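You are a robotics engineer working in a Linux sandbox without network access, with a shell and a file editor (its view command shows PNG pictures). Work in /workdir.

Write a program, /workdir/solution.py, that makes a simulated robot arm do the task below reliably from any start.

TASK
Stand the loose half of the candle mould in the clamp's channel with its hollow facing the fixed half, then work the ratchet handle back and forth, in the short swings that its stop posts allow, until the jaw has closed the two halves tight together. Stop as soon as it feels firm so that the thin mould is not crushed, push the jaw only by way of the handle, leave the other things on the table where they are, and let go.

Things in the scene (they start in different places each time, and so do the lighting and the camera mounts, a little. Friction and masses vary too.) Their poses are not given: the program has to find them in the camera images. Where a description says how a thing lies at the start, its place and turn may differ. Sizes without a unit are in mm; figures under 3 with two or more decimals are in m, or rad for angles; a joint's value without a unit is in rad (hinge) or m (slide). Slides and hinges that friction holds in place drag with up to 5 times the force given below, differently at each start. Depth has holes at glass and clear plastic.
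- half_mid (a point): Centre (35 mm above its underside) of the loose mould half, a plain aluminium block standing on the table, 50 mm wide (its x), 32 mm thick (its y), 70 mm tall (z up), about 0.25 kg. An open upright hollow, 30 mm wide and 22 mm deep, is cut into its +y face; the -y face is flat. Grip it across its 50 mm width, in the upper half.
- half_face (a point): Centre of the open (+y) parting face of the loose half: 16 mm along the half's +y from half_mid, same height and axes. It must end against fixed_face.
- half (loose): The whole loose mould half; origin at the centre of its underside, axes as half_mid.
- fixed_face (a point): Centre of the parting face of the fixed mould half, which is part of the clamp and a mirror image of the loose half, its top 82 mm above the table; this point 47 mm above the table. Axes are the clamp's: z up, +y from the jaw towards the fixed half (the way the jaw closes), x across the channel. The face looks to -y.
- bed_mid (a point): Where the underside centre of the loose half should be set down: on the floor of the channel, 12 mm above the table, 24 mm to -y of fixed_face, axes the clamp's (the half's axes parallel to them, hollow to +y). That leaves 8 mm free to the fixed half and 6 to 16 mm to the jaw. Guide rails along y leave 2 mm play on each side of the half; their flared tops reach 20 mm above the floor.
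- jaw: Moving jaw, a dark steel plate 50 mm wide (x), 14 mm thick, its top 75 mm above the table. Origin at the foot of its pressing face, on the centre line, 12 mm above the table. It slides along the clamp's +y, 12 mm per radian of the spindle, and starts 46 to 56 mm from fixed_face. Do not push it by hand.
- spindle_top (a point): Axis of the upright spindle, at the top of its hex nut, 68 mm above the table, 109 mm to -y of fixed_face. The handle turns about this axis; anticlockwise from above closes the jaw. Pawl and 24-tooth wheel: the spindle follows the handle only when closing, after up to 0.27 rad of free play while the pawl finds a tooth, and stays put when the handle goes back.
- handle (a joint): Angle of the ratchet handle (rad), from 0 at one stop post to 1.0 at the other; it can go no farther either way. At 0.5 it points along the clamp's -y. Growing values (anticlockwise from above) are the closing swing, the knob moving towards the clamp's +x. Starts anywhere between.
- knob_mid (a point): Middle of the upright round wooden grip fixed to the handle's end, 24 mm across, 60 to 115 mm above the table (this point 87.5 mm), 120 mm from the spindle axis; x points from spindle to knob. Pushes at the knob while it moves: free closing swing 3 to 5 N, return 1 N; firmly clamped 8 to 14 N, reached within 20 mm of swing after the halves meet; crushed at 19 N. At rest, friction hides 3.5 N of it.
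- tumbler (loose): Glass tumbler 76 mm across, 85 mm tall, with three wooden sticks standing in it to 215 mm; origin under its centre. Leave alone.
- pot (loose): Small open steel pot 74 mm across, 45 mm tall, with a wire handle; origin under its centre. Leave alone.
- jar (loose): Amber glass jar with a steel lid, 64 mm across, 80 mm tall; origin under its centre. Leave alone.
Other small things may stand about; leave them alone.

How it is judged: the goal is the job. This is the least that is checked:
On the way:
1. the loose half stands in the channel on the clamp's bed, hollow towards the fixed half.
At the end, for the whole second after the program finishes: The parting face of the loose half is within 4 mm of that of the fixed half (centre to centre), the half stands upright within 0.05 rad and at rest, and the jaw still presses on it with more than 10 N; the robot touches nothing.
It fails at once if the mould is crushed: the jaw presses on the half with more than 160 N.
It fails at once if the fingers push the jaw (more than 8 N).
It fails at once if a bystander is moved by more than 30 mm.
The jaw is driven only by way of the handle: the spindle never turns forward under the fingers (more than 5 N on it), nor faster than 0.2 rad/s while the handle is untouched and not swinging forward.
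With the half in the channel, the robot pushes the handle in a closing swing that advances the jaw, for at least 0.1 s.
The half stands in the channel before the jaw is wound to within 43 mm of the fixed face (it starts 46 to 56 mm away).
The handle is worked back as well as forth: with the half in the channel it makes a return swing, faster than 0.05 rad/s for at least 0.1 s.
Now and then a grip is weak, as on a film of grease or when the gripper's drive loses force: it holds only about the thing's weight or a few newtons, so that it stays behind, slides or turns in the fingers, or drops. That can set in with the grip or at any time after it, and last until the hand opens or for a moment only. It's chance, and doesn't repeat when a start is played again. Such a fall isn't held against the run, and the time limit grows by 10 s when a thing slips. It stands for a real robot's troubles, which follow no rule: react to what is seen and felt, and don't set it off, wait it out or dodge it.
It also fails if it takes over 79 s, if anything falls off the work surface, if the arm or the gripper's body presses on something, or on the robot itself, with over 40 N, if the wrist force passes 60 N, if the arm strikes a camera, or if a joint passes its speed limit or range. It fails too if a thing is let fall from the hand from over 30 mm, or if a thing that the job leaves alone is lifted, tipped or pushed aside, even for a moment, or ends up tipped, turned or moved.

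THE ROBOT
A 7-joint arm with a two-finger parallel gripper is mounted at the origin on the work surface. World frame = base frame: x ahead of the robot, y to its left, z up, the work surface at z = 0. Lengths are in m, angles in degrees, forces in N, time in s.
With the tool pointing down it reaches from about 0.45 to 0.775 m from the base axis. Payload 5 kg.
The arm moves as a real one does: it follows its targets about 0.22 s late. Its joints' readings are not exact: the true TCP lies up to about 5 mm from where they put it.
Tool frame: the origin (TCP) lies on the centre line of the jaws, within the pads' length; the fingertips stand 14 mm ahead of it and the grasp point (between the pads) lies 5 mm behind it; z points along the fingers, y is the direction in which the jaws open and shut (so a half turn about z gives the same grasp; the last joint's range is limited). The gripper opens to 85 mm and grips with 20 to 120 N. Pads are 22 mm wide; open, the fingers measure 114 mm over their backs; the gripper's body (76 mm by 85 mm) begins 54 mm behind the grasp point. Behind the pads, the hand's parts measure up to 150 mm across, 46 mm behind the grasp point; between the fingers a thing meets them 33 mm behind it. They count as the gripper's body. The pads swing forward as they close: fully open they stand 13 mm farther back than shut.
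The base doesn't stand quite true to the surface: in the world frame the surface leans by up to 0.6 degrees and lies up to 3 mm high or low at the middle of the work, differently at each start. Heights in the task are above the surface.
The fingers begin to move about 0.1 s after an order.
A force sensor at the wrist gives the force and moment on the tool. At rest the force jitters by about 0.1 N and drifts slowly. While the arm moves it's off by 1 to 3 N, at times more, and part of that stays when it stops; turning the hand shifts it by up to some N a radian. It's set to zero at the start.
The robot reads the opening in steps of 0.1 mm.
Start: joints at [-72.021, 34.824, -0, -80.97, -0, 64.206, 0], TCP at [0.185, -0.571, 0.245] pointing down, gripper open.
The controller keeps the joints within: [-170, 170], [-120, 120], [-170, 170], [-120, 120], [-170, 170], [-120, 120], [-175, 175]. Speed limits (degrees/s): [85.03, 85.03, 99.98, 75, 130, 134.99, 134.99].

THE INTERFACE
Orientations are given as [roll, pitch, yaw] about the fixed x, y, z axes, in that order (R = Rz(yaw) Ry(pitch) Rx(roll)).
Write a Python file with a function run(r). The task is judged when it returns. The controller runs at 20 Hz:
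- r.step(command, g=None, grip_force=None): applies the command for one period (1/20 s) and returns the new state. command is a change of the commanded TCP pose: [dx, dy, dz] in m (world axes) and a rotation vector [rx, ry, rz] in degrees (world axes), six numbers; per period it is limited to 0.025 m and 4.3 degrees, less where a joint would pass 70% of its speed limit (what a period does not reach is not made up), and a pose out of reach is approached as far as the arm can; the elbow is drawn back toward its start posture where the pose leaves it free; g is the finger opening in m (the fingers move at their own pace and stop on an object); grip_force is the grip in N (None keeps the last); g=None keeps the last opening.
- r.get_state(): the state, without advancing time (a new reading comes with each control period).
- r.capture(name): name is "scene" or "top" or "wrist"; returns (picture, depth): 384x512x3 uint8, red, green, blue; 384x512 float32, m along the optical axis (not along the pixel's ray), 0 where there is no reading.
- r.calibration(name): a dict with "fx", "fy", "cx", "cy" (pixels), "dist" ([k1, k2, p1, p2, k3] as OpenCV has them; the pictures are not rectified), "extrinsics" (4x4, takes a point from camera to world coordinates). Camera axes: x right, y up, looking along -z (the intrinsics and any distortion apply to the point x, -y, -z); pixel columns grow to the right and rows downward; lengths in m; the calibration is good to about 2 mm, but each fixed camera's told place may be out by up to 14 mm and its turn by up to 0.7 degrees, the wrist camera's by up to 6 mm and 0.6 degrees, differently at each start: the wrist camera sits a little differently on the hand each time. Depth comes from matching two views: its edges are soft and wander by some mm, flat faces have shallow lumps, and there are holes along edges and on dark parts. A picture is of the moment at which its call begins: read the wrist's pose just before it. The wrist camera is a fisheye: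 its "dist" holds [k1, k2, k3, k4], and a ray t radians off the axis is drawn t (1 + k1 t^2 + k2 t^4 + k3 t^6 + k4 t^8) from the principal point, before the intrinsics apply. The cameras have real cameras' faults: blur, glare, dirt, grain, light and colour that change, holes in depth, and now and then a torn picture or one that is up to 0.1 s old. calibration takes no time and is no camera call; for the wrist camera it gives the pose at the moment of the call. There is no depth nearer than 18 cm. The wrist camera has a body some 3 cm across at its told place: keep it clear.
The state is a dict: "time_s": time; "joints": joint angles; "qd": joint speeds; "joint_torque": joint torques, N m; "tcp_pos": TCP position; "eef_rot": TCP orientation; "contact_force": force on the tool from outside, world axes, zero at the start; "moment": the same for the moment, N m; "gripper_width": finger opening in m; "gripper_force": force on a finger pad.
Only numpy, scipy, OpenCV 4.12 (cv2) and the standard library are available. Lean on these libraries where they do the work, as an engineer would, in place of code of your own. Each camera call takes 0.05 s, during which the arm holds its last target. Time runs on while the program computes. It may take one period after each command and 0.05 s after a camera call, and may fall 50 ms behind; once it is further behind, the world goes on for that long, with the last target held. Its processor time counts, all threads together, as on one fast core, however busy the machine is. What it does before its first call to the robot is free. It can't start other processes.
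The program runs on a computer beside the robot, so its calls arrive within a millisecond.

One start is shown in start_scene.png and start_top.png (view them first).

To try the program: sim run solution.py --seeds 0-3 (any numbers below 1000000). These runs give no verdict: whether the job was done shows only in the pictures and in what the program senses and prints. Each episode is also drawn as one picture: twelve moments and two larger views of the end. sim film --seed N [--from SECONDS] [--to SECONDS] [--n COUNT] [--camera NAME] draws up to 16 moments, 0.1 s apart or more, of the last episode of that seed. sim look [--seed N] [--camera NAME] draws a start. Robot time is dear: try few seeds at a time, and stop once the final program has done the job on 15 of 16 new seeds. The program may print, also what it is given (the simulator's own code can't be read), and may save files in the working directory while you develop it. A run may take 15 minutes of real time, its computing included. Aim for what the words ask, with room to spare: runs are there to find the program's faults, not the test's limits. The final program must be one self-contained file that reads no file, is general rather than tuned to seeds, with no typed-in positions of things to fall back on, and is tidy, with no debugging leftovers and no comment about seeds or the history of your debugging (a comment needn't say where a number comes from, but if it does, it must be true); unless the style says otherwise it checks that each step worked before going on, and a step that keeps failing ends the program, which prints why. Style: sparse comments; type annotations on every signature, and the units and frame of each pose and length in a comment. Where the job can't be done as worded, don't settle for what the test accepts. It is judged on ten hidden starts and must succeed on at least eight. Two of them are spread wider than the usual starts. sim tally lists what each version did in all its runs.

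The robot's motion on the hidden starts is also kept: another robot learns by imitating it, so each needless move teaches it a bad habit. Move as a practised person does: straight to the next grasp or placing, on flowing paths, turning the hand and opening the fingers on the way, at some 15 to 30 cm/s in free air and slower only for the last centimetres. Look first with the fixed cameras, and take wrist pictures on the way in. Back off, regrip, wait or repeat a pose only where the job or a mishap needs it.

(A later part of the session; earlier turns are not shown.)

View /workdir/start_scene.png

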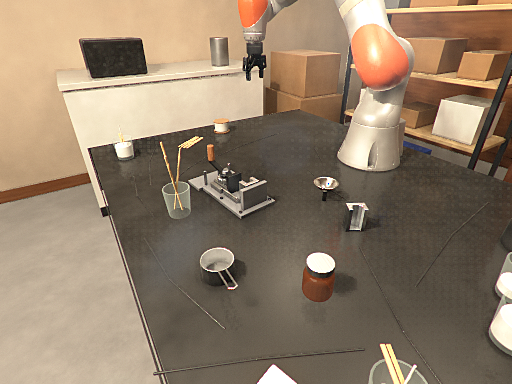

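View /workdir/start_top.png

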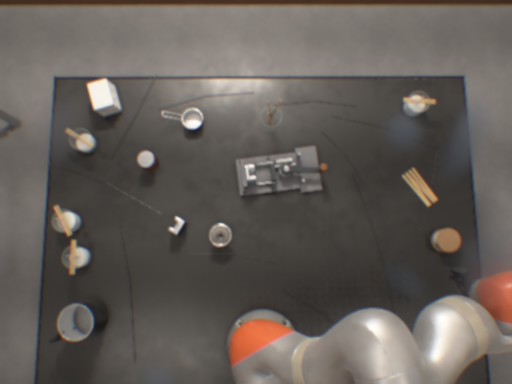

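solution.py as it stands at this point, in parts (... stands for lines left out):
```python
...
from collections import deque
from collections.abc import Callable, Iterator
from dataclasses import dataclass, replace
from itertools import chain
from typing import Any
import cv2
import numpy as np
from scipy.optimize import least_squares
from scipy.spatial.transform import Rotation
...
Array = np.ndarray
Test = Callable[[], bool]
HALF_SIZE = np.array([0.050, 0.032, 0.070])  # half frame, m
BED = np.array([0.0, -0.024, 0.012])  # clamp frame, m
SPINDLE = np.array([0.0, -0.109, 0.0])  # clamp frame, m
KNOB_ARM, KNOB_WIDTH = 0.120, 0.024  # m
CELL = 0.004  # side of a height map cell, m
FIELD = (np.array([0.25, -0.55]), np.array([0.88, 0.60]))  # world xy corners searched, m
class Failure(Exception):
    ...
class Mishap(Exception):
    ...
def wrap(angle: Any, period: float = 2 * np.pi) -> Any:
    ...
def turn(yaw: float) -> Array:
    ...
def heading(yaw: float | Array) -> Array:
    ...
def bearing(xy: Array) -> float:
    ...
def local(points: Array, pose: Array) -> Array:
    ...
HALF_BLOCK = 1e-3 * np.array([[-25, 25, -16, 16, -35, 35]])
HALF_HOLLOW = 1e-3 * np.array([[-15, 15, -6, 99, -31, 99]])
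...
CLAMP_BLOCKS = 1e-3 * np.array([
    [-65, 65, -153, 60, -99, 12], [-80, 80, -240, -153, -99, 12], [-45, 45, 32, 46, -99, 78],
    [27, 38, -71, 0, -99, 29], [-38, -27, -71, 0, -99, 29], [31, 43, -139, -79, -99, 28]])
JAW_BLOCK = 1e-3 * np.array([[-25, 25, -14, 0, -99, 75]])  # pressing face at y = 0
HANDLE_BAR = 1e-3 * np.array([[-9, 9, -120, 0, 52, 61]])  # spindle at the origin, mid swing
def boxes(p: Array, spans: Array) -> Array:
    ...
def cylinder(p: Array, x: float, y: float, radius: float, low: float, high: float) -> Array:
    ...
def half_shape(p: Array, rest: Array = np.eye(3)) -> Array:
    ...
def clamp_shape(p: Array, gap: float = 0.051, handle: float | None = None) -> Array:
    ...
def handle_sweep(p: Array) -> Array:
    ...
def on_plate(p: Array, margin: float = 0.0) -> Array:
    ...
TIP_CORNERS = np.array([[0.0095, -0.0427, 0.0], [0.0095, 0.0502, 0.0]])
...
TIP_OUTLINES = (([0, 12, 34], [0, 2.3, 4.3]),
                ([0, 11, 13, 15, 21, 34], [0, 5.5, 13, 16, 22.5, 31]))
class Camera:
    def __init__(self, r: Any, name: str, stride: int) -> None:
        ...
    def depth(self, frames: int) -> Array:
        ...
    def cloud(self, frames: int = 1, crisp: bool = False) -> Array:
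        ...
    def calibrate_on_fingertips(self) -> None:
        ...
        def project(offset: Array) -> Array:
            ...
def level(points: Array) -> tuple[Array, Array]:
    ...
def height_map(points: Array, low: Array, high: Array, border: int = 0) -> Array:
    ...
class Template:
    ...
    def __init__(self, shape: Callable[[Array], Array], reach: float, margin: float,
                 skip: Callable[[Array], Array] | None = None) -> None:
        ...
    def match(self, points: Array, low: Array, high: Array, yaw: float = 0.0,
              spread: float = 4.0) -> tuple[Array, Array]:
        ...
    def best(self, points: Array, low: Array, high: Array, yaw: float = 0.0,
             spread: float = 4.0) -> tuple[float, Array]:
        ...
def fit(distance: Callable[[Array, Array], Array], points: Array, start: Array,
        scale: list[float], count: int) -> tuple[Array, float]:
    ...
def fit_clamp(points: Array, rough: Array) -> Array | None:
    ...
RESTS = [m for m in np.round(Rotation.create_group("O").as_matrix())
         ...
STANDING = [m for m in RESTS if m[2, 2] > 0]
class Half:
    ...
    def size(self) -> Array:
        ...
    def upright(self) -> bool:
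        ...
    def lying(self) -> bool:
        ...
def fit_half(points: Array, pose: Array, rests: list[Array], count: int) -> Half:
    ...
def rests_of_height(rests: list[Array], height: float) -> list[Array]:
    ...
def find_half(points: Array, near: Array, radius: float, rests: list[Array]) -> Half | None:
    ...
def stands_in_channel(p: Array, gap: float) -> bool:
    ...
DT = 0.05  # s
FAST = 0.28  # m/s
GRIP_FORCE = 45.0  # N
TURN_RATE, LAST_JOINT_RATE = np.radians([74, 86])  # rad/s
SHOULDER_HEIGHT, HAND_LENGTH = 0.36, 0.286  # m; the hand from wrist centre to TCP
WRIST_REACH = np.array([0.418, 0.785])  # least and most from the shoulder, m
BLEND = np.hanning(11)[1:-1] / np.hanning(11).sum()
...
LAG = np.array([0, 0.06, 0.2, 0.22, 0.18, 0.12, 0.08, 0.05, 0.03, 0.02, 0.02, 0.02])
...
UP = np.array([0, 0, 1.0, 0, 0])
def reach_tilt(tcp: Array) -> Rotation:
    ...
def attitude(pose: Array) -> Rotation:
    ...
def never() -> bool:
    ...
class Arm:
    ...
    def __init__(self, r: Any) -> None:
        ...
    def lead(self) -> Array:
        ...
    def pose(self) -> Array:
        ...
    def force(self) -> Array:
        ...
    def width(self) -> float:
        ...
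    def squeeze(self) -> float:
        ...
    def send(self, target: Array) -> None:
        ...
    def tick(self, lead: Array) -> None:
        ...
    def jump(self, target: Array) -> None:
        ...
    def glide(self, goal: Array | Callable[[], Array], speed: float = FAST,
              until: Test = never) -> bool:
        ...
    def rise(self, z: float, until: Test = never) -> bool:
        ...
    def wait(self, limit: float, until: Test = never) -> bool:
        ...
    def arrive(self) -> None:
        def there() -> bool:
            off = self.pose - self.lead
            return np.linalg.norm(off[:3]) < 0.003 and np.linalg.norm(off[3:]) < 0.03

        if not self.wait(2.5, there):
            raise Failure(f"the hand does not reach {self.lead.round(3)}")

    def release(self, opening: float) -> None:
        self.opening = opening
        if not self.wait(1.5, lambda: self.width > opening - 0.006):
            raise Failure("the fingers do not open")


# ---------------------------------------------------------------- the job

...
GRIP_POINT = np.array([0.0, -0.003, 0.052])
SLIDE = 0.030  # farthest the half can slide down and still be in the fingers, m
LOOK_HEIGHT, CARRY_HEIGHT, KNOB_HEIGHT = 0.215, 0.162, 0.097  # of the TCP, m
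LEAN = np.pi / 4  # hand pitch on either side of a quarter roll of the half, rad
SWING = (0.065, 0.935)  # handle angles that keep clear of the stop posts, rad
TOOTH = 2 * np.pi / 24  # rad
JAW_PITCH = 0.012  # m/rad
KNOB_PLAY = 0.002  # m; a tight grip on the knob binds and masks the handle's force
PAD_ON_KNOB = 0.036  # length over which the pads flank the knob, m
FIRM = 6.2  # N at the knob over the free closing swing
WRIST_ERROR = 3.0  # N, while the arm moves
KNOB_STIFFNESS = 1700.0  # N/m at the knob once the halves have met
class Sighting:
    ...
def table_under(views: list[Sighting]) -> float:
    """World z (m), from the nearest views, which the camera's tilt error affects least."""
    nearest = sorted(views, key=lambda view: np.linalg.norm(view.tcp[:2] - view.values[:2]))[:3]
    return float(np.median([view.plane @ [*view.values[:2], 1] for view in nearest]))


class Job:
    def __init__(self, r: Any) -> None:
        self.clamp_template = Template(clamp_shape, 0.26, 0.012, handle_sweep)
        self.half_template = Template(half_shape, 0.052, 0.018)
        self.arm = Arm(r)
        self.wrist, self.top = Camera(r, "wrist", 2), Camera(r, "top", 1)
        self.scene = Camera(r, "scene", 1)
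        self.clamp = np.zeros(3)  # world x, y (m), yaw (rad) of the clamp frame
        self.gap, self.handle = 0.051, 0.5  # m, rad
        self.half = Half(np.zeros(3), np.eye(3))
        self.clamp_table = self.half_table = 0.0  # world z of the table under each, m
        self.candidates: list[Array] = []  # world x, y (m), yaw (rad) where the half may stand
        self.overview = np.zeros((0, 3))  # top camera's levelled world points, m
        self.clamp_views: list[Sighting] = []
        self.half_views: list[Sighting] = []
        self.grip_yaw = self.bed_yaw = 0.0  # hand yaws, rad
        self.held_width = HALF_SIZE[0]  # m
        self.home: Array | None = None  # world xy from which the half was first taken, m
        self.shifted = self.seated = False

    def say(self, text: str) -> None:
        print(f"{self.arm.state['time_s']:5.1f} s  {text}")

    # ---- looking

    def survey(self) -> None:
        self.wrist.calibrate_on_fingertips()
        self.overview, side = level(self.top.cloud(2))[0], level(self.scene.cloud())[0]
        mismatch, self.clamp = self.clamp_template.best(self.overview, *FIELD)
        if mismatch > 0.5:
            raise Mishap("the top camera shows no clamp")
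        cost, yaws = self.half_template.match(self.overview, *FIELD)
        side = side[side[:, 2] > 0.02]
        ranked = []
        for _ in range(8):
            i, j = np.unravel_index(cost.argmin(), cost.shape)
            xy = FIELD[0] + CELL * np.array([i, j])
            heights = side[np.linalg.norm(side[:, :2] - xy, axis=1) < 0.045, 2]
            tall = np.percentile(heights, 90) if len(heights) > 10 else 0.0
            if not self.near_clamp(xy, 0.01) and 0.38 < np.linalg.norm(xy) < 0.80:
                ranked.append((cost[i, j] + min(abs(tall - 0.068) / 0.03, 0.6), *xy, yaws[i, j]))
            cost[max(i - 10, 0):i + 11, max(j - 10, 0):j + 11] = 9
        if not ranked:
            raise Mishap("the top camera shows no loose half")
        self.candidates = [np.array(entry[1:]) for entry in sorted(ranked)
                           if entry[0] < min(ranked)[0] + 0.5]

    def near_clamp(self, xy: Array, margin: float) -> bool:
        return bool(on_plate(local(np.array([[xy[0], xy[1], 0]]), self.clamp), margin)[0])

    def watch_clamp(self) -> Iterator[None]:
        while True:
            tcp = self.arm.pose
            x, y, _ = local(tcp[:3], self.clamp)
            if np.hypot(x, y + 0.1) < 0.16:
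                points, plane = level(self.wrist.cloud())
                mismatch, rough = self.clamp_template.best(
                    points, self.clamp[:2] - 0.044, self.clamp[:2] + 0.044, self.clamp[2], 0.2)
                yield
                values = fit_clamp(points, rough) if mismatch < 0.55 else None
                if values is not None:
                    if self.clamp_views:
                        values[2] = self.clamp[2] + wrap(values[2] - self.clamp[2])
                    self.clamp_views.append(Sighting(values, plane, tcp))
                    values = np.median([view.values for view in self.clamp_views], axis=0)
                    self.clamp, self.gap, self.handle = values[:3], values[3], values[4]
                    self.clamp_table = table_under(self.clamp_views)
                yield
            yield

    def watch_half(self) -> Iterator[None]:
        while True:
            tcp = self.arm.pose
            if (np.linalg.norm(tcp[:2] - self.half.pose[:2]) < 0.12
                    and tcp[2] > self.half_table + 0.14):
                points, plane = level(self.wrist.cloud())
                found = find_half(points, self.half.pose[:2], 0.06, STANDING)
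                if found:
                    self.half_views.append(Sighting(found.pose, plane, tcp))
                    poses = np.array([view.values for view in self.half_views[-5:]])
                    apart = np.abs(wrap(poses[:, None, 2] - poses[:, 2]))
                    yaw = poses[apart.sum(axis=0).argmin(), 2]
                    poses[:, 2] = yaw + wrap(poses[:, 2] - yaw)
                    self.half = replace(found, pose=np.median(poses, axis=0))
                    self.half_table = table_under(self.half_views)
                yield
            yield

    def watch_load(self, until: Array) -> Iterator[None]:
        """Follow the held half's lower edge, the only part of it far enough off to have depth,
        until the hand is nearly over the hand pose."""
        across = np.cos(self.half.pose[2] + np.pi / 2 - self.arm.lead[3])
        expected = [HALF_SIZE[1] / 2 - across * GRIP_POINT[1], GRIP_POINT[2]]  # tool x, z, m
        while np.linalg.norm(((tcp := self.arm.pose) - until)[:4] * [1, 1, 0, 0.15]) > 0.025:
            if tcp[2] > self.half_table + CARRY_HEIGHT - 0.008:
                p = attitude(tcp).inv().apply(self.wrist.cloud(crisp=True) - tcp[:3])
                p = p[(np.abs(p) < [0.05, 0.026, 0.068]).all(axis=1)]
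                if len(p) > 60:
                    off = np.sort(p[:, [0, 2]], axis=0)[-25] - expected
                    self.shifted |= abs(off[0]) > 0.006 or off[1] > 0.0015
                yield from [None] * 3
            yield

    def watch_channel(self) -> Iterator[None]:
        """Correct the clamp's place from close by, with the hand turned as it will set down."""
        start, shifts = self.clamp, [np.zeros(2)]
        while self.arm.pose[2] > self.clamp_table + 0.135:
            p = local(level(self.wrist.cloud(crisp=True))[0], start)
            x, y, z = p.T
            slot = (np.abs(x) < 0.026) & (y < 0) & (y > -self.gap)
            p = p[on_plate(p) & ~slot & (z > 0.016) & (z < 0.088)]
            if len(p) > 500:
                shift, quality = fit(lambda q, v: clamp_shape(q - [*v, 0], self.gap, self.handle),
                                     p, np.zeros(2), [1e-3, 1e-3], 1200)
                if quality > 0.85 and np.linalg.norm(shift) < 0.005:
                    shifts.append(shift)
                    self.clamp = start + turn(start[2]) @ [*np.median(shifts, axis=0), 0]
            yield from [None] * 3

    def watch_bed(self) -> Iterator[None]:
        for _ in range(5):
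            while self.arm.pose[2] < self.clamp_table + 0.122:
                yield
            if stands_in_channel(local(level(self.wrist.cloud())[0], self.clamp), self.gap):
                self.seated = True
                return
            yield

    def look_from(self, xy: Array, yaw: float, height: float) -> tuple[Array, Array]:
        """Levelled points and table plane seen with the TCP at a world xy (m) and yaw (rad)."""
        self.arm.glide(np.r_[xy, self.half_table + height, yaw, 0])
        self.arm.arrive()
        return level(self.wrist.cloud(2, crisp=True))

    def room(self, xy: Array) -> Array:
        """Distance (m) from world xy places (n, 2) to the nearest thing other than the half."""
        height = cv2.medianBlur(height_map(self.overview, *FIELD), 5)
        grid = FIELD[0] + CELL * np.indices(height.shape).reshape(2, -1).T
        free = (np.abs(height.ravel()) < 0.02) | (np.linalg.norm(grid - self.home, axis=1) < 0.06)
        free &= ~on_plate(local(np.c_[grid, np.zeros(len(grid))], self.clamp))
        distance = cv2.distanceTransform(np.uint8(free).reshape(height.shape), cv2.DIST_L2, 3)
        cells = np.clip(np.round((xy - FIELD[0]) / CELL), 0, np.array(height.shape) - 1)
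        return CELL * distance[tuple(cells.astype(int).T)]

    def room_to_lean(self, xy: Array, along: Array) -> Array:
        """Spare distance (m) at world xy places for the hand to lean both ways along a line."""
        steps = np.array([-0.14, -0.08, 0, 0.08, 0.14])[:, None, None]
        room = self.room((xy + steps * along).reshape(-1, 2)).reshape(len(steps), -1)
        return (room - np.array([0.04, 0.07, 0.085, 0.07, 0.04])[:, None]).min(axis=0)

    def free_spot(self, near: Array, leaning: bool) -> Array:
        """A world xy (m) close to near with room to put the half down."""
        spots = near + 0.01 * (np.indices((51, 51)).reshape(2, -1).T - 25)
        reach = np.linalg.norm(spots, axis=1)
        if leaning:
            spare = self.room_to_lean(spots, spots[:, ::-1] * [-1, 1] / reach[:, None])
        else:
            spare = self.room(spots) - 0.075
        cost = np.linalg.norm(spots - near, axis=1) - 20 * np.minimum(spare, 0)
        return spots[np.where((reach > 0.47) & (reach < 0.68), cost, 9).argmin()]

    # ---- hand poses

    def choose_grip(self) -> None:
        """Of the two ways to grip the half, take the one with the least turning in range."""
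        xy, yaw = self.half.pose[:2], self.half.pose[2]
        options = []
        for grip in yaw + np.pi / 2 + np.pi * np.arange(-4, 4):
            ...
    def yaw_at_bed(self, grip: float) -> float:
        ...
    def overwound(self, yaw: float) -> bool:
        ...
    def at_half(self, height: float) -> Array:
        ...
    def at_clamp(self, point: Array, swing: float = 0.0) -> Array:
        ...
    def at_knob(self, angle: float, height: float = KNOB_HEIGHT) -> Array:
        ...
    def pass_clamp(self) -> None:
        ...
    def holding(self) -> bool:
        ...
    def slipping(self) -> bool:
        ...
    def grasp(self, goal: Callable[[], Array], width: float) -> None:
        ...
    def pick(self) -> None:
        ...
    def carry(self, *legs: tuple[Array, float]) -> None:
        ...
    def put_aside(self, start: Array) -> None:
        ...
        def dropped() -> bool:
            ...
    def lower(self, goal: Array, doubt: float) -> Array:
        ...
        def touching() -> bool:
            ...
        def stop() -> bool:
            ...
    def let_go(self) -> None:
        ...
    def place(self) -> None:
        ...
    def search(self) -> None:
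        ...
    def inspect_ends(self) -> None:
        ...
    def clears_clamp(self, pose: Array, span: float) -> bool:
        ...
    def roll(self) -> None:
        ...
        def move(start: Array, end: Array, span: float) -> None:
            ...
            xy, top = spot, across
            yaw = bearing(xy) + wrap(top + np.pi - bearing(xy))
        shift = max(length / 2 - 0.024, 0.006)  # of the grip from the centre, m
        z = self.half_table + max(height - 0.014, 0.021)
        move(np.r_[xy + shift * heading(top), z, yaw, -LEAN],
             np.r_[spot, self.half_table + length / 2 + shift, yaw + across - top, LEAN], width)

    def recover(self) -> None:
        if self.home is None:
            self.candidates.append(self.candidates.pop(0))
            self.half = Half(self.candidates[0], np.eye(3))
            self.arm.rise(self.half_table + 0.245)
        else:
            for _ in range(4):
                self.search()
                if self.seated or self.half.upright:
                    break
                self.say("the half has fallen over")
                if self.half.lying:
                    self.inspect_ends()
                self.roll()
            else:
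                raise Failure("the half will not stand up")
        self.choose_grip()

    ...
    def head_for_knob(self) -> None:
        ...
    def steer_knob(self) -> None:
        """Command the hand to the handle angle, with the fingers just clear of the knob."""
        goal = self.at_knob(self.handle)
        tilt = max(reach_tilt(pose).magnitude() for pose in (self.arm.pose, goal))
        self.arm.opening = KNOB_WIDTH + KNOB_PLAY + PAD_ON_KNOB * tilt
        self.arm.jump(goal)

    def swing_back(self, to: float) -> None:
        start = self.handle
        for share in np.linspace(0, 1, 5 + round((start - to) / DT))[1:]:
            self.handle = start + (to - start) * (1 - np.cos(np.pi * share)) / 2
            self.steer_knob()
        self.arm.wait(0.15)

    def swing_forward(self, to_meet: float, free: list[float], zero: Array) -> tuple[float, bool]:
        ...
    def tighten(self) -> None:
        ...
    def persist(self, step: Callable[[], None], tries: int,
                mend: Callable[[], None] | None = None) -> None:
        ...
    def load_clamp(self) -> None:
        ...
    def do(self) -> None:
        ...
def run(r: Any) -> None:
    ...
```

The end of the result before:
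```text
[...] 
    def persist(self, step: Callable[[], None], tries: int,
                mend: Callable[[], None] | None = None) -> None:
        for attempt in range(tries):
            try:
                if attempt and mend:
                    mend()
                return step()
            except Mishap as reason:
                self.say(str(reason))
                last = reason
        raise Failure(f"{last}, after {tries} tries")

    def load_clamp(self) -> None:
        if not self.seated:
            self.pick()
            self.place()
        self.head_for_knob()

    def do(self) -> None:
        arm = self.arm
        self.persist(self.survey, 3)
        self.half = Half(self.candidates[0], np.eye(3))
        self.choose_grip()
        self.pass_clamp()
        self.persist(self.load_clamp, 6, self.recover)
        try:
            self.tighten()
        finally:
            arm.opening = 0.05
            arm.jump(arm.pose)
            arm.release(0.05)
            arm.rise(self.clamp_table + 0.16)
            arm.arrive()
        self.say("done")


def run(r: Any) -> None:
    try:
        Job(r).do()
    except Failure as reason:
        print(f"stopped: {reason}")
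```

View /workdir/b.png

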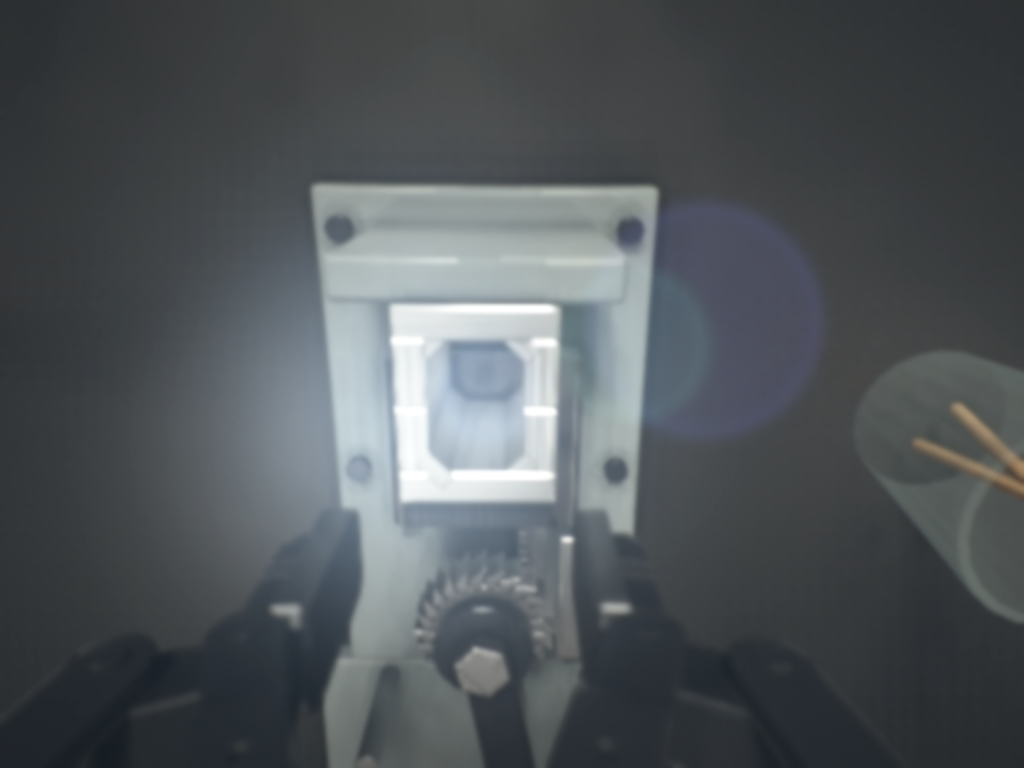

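```bash
cd /workdir; (cat solution.py; cat <<'E'

def run(r):
    j=Job(r);j.do();a=j.arm
    h=j.handle
    a.glide(j.at_knob(h-.04),.15);a.arrive();j.handle=h-.04;j.steer_knob();a.wait(.4)
    for top,pause in ((13,.3),(13,6),(10,.3),(10,.3)):
        out=[]
        while 2*a.squeeze<top and j.handle<h+.04:
            j.handle+=.0015;j.steer_knob()
            x,y,_=local(a.pose[:3],j.clamp)-SPINDLE
            if a.squeeze>1:out.append(f"{(np.arctan2(x,-y)+.5-h)*120:.1f}:{2*a.squeeze:.1f}")
        a.wait(.3);print(' '.join(out),'| peak',round(2*a.squeeze,1),'then pause',pause)
        j.handle=h-.042;j.steer_knob();a.wait(.5+pause)
E
) > dev.py; sim run dev.py --seeds 8-8
```

```text
seed 8: ran (41.07 s, 0.22 s of it while the program computed)
  peaks (forces smoothed over 0.04 s; joint_speed as a share of its limit): {'wrist_N': 16.19, 'joint_speed': 0.39}
  printed:
      3.7 s  clamp at [ 0.549 -0.007  0.139], gap 0.0475 m, handle 0.15 rad
     12.9 s  the half stands in the channel
     19.0 s  firm at 10.7 N on the knob
     20.2 s  done
    -3.7:2.1 -3.6:2.6 -3.4:3.1 -3.3:3.7 -3.1:4.2 -3.0:4.8 -2.9:5.3 -2.7:5.9 -2.6:6.5 -2.4:6.7 -2.3:7.0 -2.1:7.3 -2.0:7.5 -1.8:7.8 -1.7:8.1 -1.5:8.3 -1.3:8.6 -1.2:8.9 -1.0:9.1 -0.9:9.4 -0.7:9.7 -0.5:9.9 -0.4:10.2 -0.2:10.5 -0.1:10.7 0.1:11.0 0.3:11.3 0.4:11.5 0.6:11.8 0.7:12.1 0.9:12.3 1.1:12.6 1.2:12.9 1.4:13.1 | peak 14.2 then pause 0.3
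    -3.4:2.1 -3.3:2.7 -3.1:3.2 -3.0:3.7 -2.8:4.3 -2.7:4.8 -2.6:5.4 -2.4:5.8 -2.3:6.4 -2.1:6.9 -2.0:7.5 -1.9:7.7 -1.7:7.9 -1.5:8.2 -1.4:8.5 -1.2:8.7 -1.1:9.0 -0.9:9.3 -0.7:9.5 -0.6:9.8 -0.4:10.1 -0.3:10.3 -0.1:10.6 0.1:10.9 0.2:11.1 0.4:11.4 0.5:11.7 0.7:11.9 0.9:12.2 1.0:12.5 1.2:12.7 1.3:13.0 | peak 14.1 then pause 6
    -3.4:2.1 -3.3:2.6 -3.1:3.2 -3.0:3.7 -2.8:4.2 -2.7:4.8 -2.6:5.2 -2.4:5.8 -2.3:6.3 -2.1:6.8 -2.0:7.4 -1.9:7.7 -1.7:7.9 -1.5:8.2 -1.4:8.5 -1.2:8.7 -1.1:9.0 -0.9:9.3 -0.7:9.5 -0.6:9.8 -0.4:10.1 | peak 11.2 then pause 0.3
    -3.4:2.1 -3.3:2.6 -3.1:3.2 -3.0:3.7 -2.8:4.3 -2.7:4.8 -2.6:5.3 -2.4:5.9 -2.3:6.4 -2.1:7.0 -2.0:7.6 -1.9:7.8 -1.7:8.0 -1.5:8.3 -1.4:8.5 -1.2:8.7 -1.1:9.0 -0.9:9.3 -0.7:9.5 -0.6:9.8 -0.4:10.1 | peak 11.2 then pause 0.3
seed 8 drawn, picture: /workdir/pics/film_62_8.png
1 run
```

```bash
cd /workdir; python3 - <<'E'
s=open('solution.py').read()
def rep(a,b):
    global s
    assert s.count(a)==1,(s.count(a),a)
    s=s.replace(a,b)
rep('''            if firm:
                return
''','''            if firm:  # ease off, as a sudden release lets the screw spring back farther
                return self.swing_back(self.handle - 0.04)
''')
rep("    # ---- hand poses\n","    # ---- hand poses, from heights above the table in m and handle angles in rad\n")
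rep('''    def swing_back(self, to: float) -> None:
''','''    def swing_back(self, to: float) -> None:
        """Return the handle to an angle, rad."""
''')
rep('''    def near_clamp(self, xy: Array, margin: float) -> bool:
        return bool(on_plate(local(np.array([[xy[0], xy[1], 0]]), self.clamp), margin)[0])

''','')
rep('''            if not self.near_clamp(xy, 0.01) and 0.38 < np.linalg.norm(xy) < 0.80:
''','''            on_clamp = on_plate(local(np.append(xy, 0)[None], self.clamp), 0.01)[0]
            if not on_clamp and 0.38 < np.linalg.norm(xy) < 0.80:
''')
rep('''    def release(self, opening: float) -> None:
''','''    def release(self, opening: float) -> None:
        """Open the fingers to a width, m."""
''')
rep('''    def recover(self) -> None:
''','''    def recover(self) -> None:
        """Try the next likely place if the half is not yet found; else find it and stand it up."""
''')
rep('''"""Levelled points and table plane seen with the TCP at a world xy (m) and yaw (rad)."""''','''"""Levelled points and table plane seen from a world xy (m), yaw (rad) and height (m)."""''')
open('solution.py','w').write(s)
E
awk 'length>100' solution.py; grep -n 'DBG\|seed' solution.py; sim run solution.py --seeds 100-107 | grep -v 'drawn\|printed'
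```

```text
seed 100: ran (22.85 s, 0.15 s of it while the program computed)
  peaks (forces smoothed over 0.04 s; joint_speed as a share of its limit): {'wrist_N': 14.4, 'joint_speed': 0.46}
      3.4 s  clamp at [ 0.477 -0.027 -0.236], gap 0.0466 m, handle 0.98 rad
     12.3 s  the half stands in the channel
     20.0 s  firm at 11.2 N on the knob
     21.6 s  done
seed 101: ran (24.69 s, 0.19 s of it while the program computed)
  peaks (forces smoothed over 0.04 s; joint_speed as a share of its limit): {'wrist_N': 15.35, 'joint_speed': 0.38}
      3.6 s  clamp at [0.514 0.026 0.047], gap 0.0509 m, handle 0.38 rad
     13.7 s  the half stands in the channel
     21.8 s  firm at 10.8 N on the knob
     23.4 s  done
seed 102: ran (21.34 s, 0.19 s of it while the program computed)
  peaks (forces smoothed over 0.04 s; joint_speed as a share of its limit): {'wrist_N': 12.72, 'joint_speed': 0.43}
      4.3 s  clamp at [ 0.633  0.143 -0.103], gap 0.0473 m, handle 0.16 rad
     12.4 s  the half stands in the channel
     18.5 s  firm at 10.8 N on the knob
     20.0 s  done
seed 103: ran (25.7 s, 0.2 s of it while the program computed)
  peaks (forces smoothed over 0.04 s; joint_speed as a share of its limit): {'wrist_N': 19.87, 'joint_speed': 0.51}
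      3.5 s  clamp at [ 0.549 -0.042  0.174], gap 0.0531 m, handle 0.04 rad
     14.1 s  the half stands in the channel
     22.9 s  firm at 10.7 N on the knob
     24.4 s  done
seed 104: ran (24.7 s, 0.15 s of it while the program computed)
  peaks (forces smoothed over 0.04 s; joint_speed as a share of its limit): {'wrist_N': 11.84, 'joint_speed': 0.44}
      3.5 s  clamp at [ 0.546 -0.014 -0.192], gap 0.0502 m, handle 0.27 rad
     13.4 s  the half stands in the channel
     21.9 s  firm at 10.8 N on the knob
     23.4 s  done
seed 105: ran (23.66 s, 0.21 s of it while the program computed)
  peaks (forces smoothed over 0.04 s; joint_speed as a share of its limit): {'wrist_N': 13.33, 'joint_speed': 0.4}
      4.0 s  clamp at [0.555 0.096 0.011], gap 0.0495 m, handle 0.61 rad
     12.7 s  the half stands in the channel
     20.8 s  firm at 10.8 N on the knob
     22.4 s  done
seed 106: ran (25.31 s, 0.21 s of it while the program computed)
  peaks (forces smoothed over 0.04 s; joint_speed as a share of its limit): {'wrist_N': 13.87, 'joint_speed': 0.53}
      4.1 s  clamp at [ 0.558  0.1   -0.027], gap 0.0550 m, handle 0.26 rad
     14.0 s  the half stands in the channel
     22.5 s  firm at 11.0 N on the knob
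     24.0 s  done
seed 107: ran (26.04 s, 0.19 s of it while the program computed)
  peaks (forces smoothed over 0.04 s; joint_speed as a share of its limit): {'wrist_N': 12.76, 'joint_speed': 0.53}
      3.5 s  clamp at [ 0.539 -0.065  0.121], gap 0.0527 m, handle 0.93 rad
     13.5 s  the half stands in the channel
     23.2 s  firm at 10.4 N on the knob
     24.7 s  done
8 run
```

```bash
cd /workdir; sim run solution.py --seeds 108-115 | grep -v 'drawn\|printed'; sim tally | tail -8
python3 - <<'E'
import cv2,glob,numpy as np
ims=[cv2.resize(cv2.imread(sorted(glob.glob(f'pics/film_*_{s}.png'))[-1])[675:,600:][60:330,100:500],(500,338)) for s in range(100,116)]
cv2.imwrite('a.png',np.vstack([np.hstack(ims[i:i+4]) for i in range(0,16,4)]))
E
```

View /workdir/a.png

```text
seed 108: ran (26.47 s, 0.22 s of it while the program computed)
  peaks (forces smoothed over 0.04 s; joint_speed as a share of its limit): {'wrist_N': 13.72, 'joint_speed': 0.4}
      3.7 s  clamp at [ 0.538 -0.001 -0.084], gap 0.0543 m, handle 0.60 rad
     13.6 s  the half stands in the channel
     23.6 s  firm at 10.8 N on the knob
     25.2 s  done
seed 109: ran (22.66 s, 0.16 s of it while the program computed)
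  peaks (forces smoothed over 0.04 s; joint_speed as a share of its limit): {'wrist_N': 14.3, 'joint_speed': 0.51}
      3.7 s  clamp at [ 0.474  0.05  -0.095], gap 0.0507 m, handle 0.11 rad
     12.3 s  the half stands in the channel
     19.8 s  firm at 11.0 N on the knob
     21.4 s  done
seed 110: ran (24.01 s, 0.16 s of it while the program computed)
  peaks (forces smoothed over 0.04 s; joint_speed as a share of its limit): {'wrist_N': 13.29, 'joint_speed': 0.44}
      3.3 s  clamp at [ 0.51  -0.087 -0.003], gap 0.0485 m, handle 0.84 rad
     14.0 s  the half stands in the channel
     21.2 s  firm at 10.8 N on the knob
     22.7 s  done
seed 111: ran (23.47 s, 0.22 s of it while the program computed)
  peaks (forces smoothed over 0.04 s; joint_speed as a share of its limit): {'wrist_N': 16.71, 'joint_speed': 0.44}
      3.7 s  clamp at [ 0.604 -0.083  0.083], gap 0.0480 m, handle 0.53 rad
     12.5 s  the half stands in the channel
     20.6 s  firm at 10.6 N on the knob
     22.2 s  done
seed 112: ran (24.32 s, 0.17 s of it while the program computed)
  peaks (forces smoothed over 0.04 s; joint_speed as a share of its limit): {'wrist_N': 13.53, 'joint_speed': 0.4}
      3.7 s  clamp at [ 0.535  0.022 -0.24 ], gap 0.0542 m, handle 0.33 rad
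     12.7 s  the half stands in the channel
     21.5 s  firm at 10.6 N on the knob
     23.0 s  done
seed 113: ran (24.94 s, 0.14 s of it while the program computed)
  peaks (forces smoothed over 0.04 s; joint_speed as a share of its limit): {'wrist_N': 12.75, 'joint_speed': 0.53}
      3.7 s  clamp at [0.579 0.023 0.053], gap 0.0479 m, handle 0.19 rad
     14.3 s  the half stands in the channel
     22.1 s  firm at 10.5 N on the knob
     23.6 s  done
seed 114: ran (24.24 s, 0.14 s of it while the program computed)
  peaks (forces smoothed over 0.04 s; joint_speed as a share of its limit): {'wrist_N': 14.14, 'joint_speed': 0.51}
      3.3 s  clamp at [ 0.52  -0.103  0.102], gap 0.0511 m, handle 0.85 rad
     12.5 s  the half stands in the channel
     21.4 s  firm at 10.4 N on the knob
     22.9 s  done
seed 115: ran (24.76 s, 0.21 s of it while the program computed)
  peaks (forces smoothed over 0.04 s; joint_speed as a share of its limit): {'wrist_N': 13.56, 'joint_speed': 0.42}
      3.8 s  clamp at [ 0.602 -0.007  0.154], gap 0.0534 m, handle 0.40 rad
     13.3 s  the half stands in the channel
     21.9 s  firm at 10.6 N on the knob
     23.5 s  done
8 run
version 16, dev.py: 1 runs, on seeds 32; peak wrist force 13 N, highest fall 0 mm, largest shift of a thing to be left alone 0 mm
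version 17, dev.py: 1 runs, on seeds 33; peak wrist force 13 N, highest fall 0 mm, largest shift of a thing to be left alone 0 mm
version 18, dev.py: 1 runs, on seeds 32; peak wrist force 12 N, highest fall 5 mm, largest shift of a thing to be left alone 0 mm
version 19, dev.py: 1 runs, on seeds 33; peak wrist force 12 N, highest fall 56 mm, largest shift of a thing to be left alone 0 mm
version 20, dev.py: 4 runs, on seeds 30-33; peak wrist force 14 N, highest fall 0 mm, largest shift of a thing to be left alone 0 mm
version 21, dev.py: 1 runs, on seeds 2; peak wrist force 19 N, highest fall 0 mm, largest shift of a thing to be left alone 0 mm
version 22, dev.py: 1 runs, on seeds 8; peak wrist force 16 N, highest fall 0 mm, largest shift of a thing to be left alone 0 mm
version 23, solution.py as it stands: 16 runs, on seeds 100-115; peak wrist force 20 N, highest fall 0 mm, largest shift of a thing to be left alone 0 mm
```

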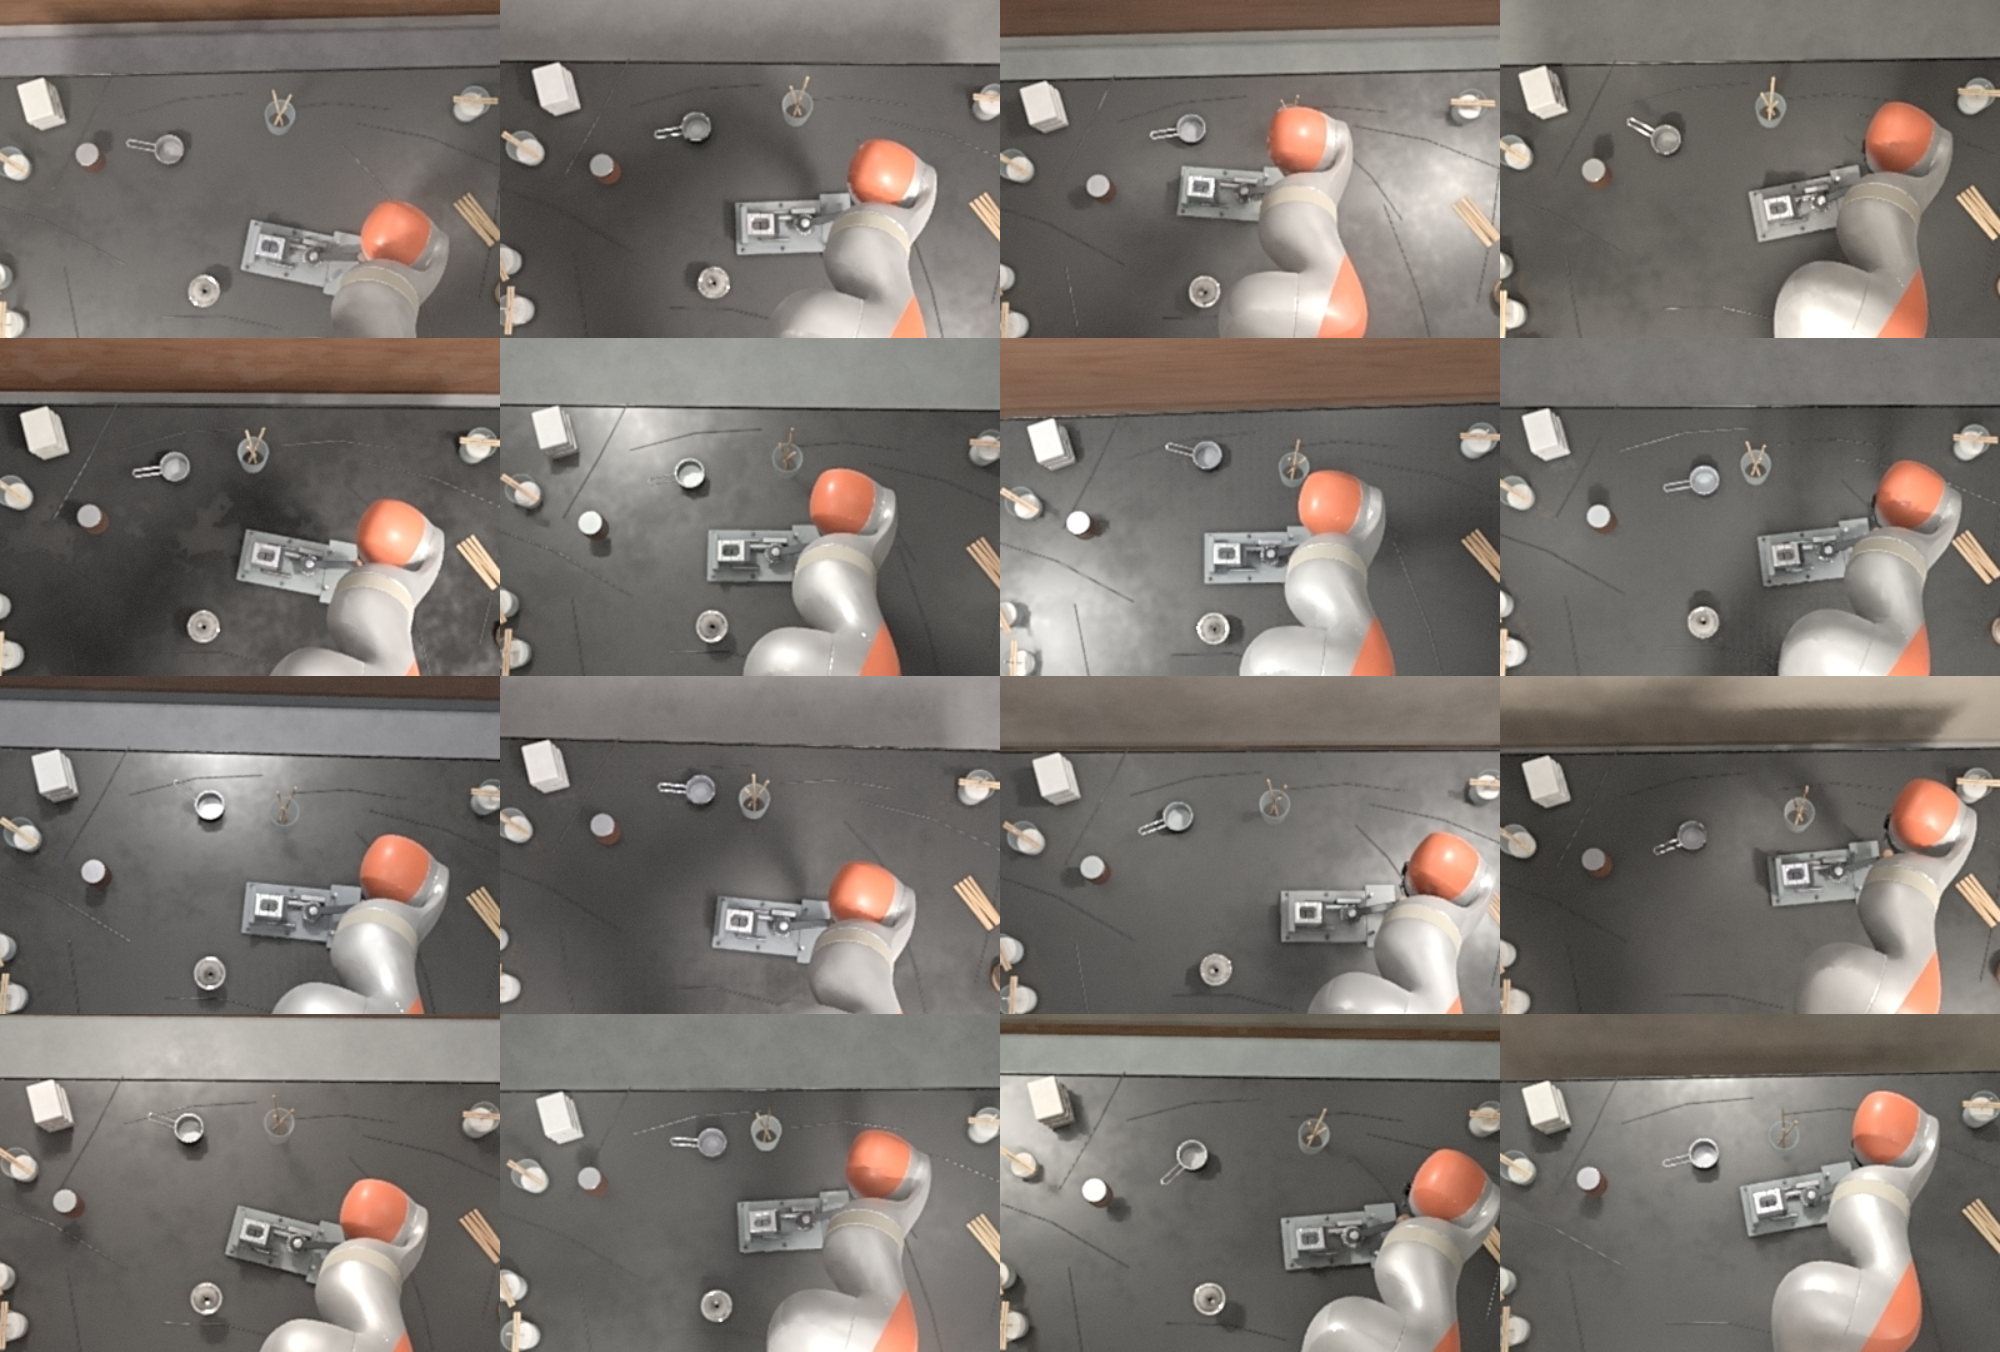

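```bash
cd /workdir; sim tally; rm -rf d dev.py p1.py p2.py src.py tail.py t?.py v*.py cap*.py pl.py lib.py mk.sh a.png b.png __pycache__; ls; wc -l solution.py
```

```text
versions 1-11: 45 runs
version 12, dev.py: 2 runs, on seeds 20,27; peak wrist force 14 N, highest fall 0 mm, largest shift of a thing to be left alone 0 mm
version 13, dev.py: 1 runs, on seeds 16; peak wrist force 15 N, highest fall 0 mm, largest shift of a thing to be left alone 0 mm
version 14, dev.py: 2 runs, on seeds 14,16; peak wrist force 18 N, highest fall 69 mm, largest shift of a thing to be left alone 0 mm
version 15, dev.py: 2 runs, on seeds 30-31; peak wrist force 20 N, highest fall 88 mm, largest shift of a thing to be left alone 0 mm
version 16, dev.py: 1 runs, on seeds 32; peak wrist force 13 N, highest fall 0 mm, largest shift of a thing to be left alone 0 mm
version 17, dev.py: 1 runs, on seeds 33; peak wrist force 13 N, highest fall 0 mm, largest shift of a thing to be left alone 0 mm
version 18, dev.py: 1 runs, on seeds 32; peak wrist force 12 N, highest fall 5 mm, largest shift of a thing to be left alone 0 mm
version 19, dev.py: 1 runs, on seeds 33; peak wrist force 12 N, highest fall 56 mm, largest shift of a thing to be left alone 0 mm
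version 20, dev.py: 4 runs, on seeds 30-33; peak wrist force 14 N, highest fall 0 mm, largest shift of a thing to be left alone 0 mm
version 21, dev.py: 1 runs, on seeds 2; peak wrist force 19 N, highest fall 0 mm, largest shift of a thing to be left alone 0 mm
version 22, dev.py: 1 runs, on seeds 8; peak wrist force 16 N, highest fall 0 mm, largest shift of a thing to be left alone 0 mm
version 23, solution.py as it stands: 16 runs, on seeds 100-115; peak wrist force 20 N, highest fall 0 mm, largest shift of a thing to be left alone 0 mm
pics
solution.py
start_scene.png
start_top.png
1100 solution.py
```

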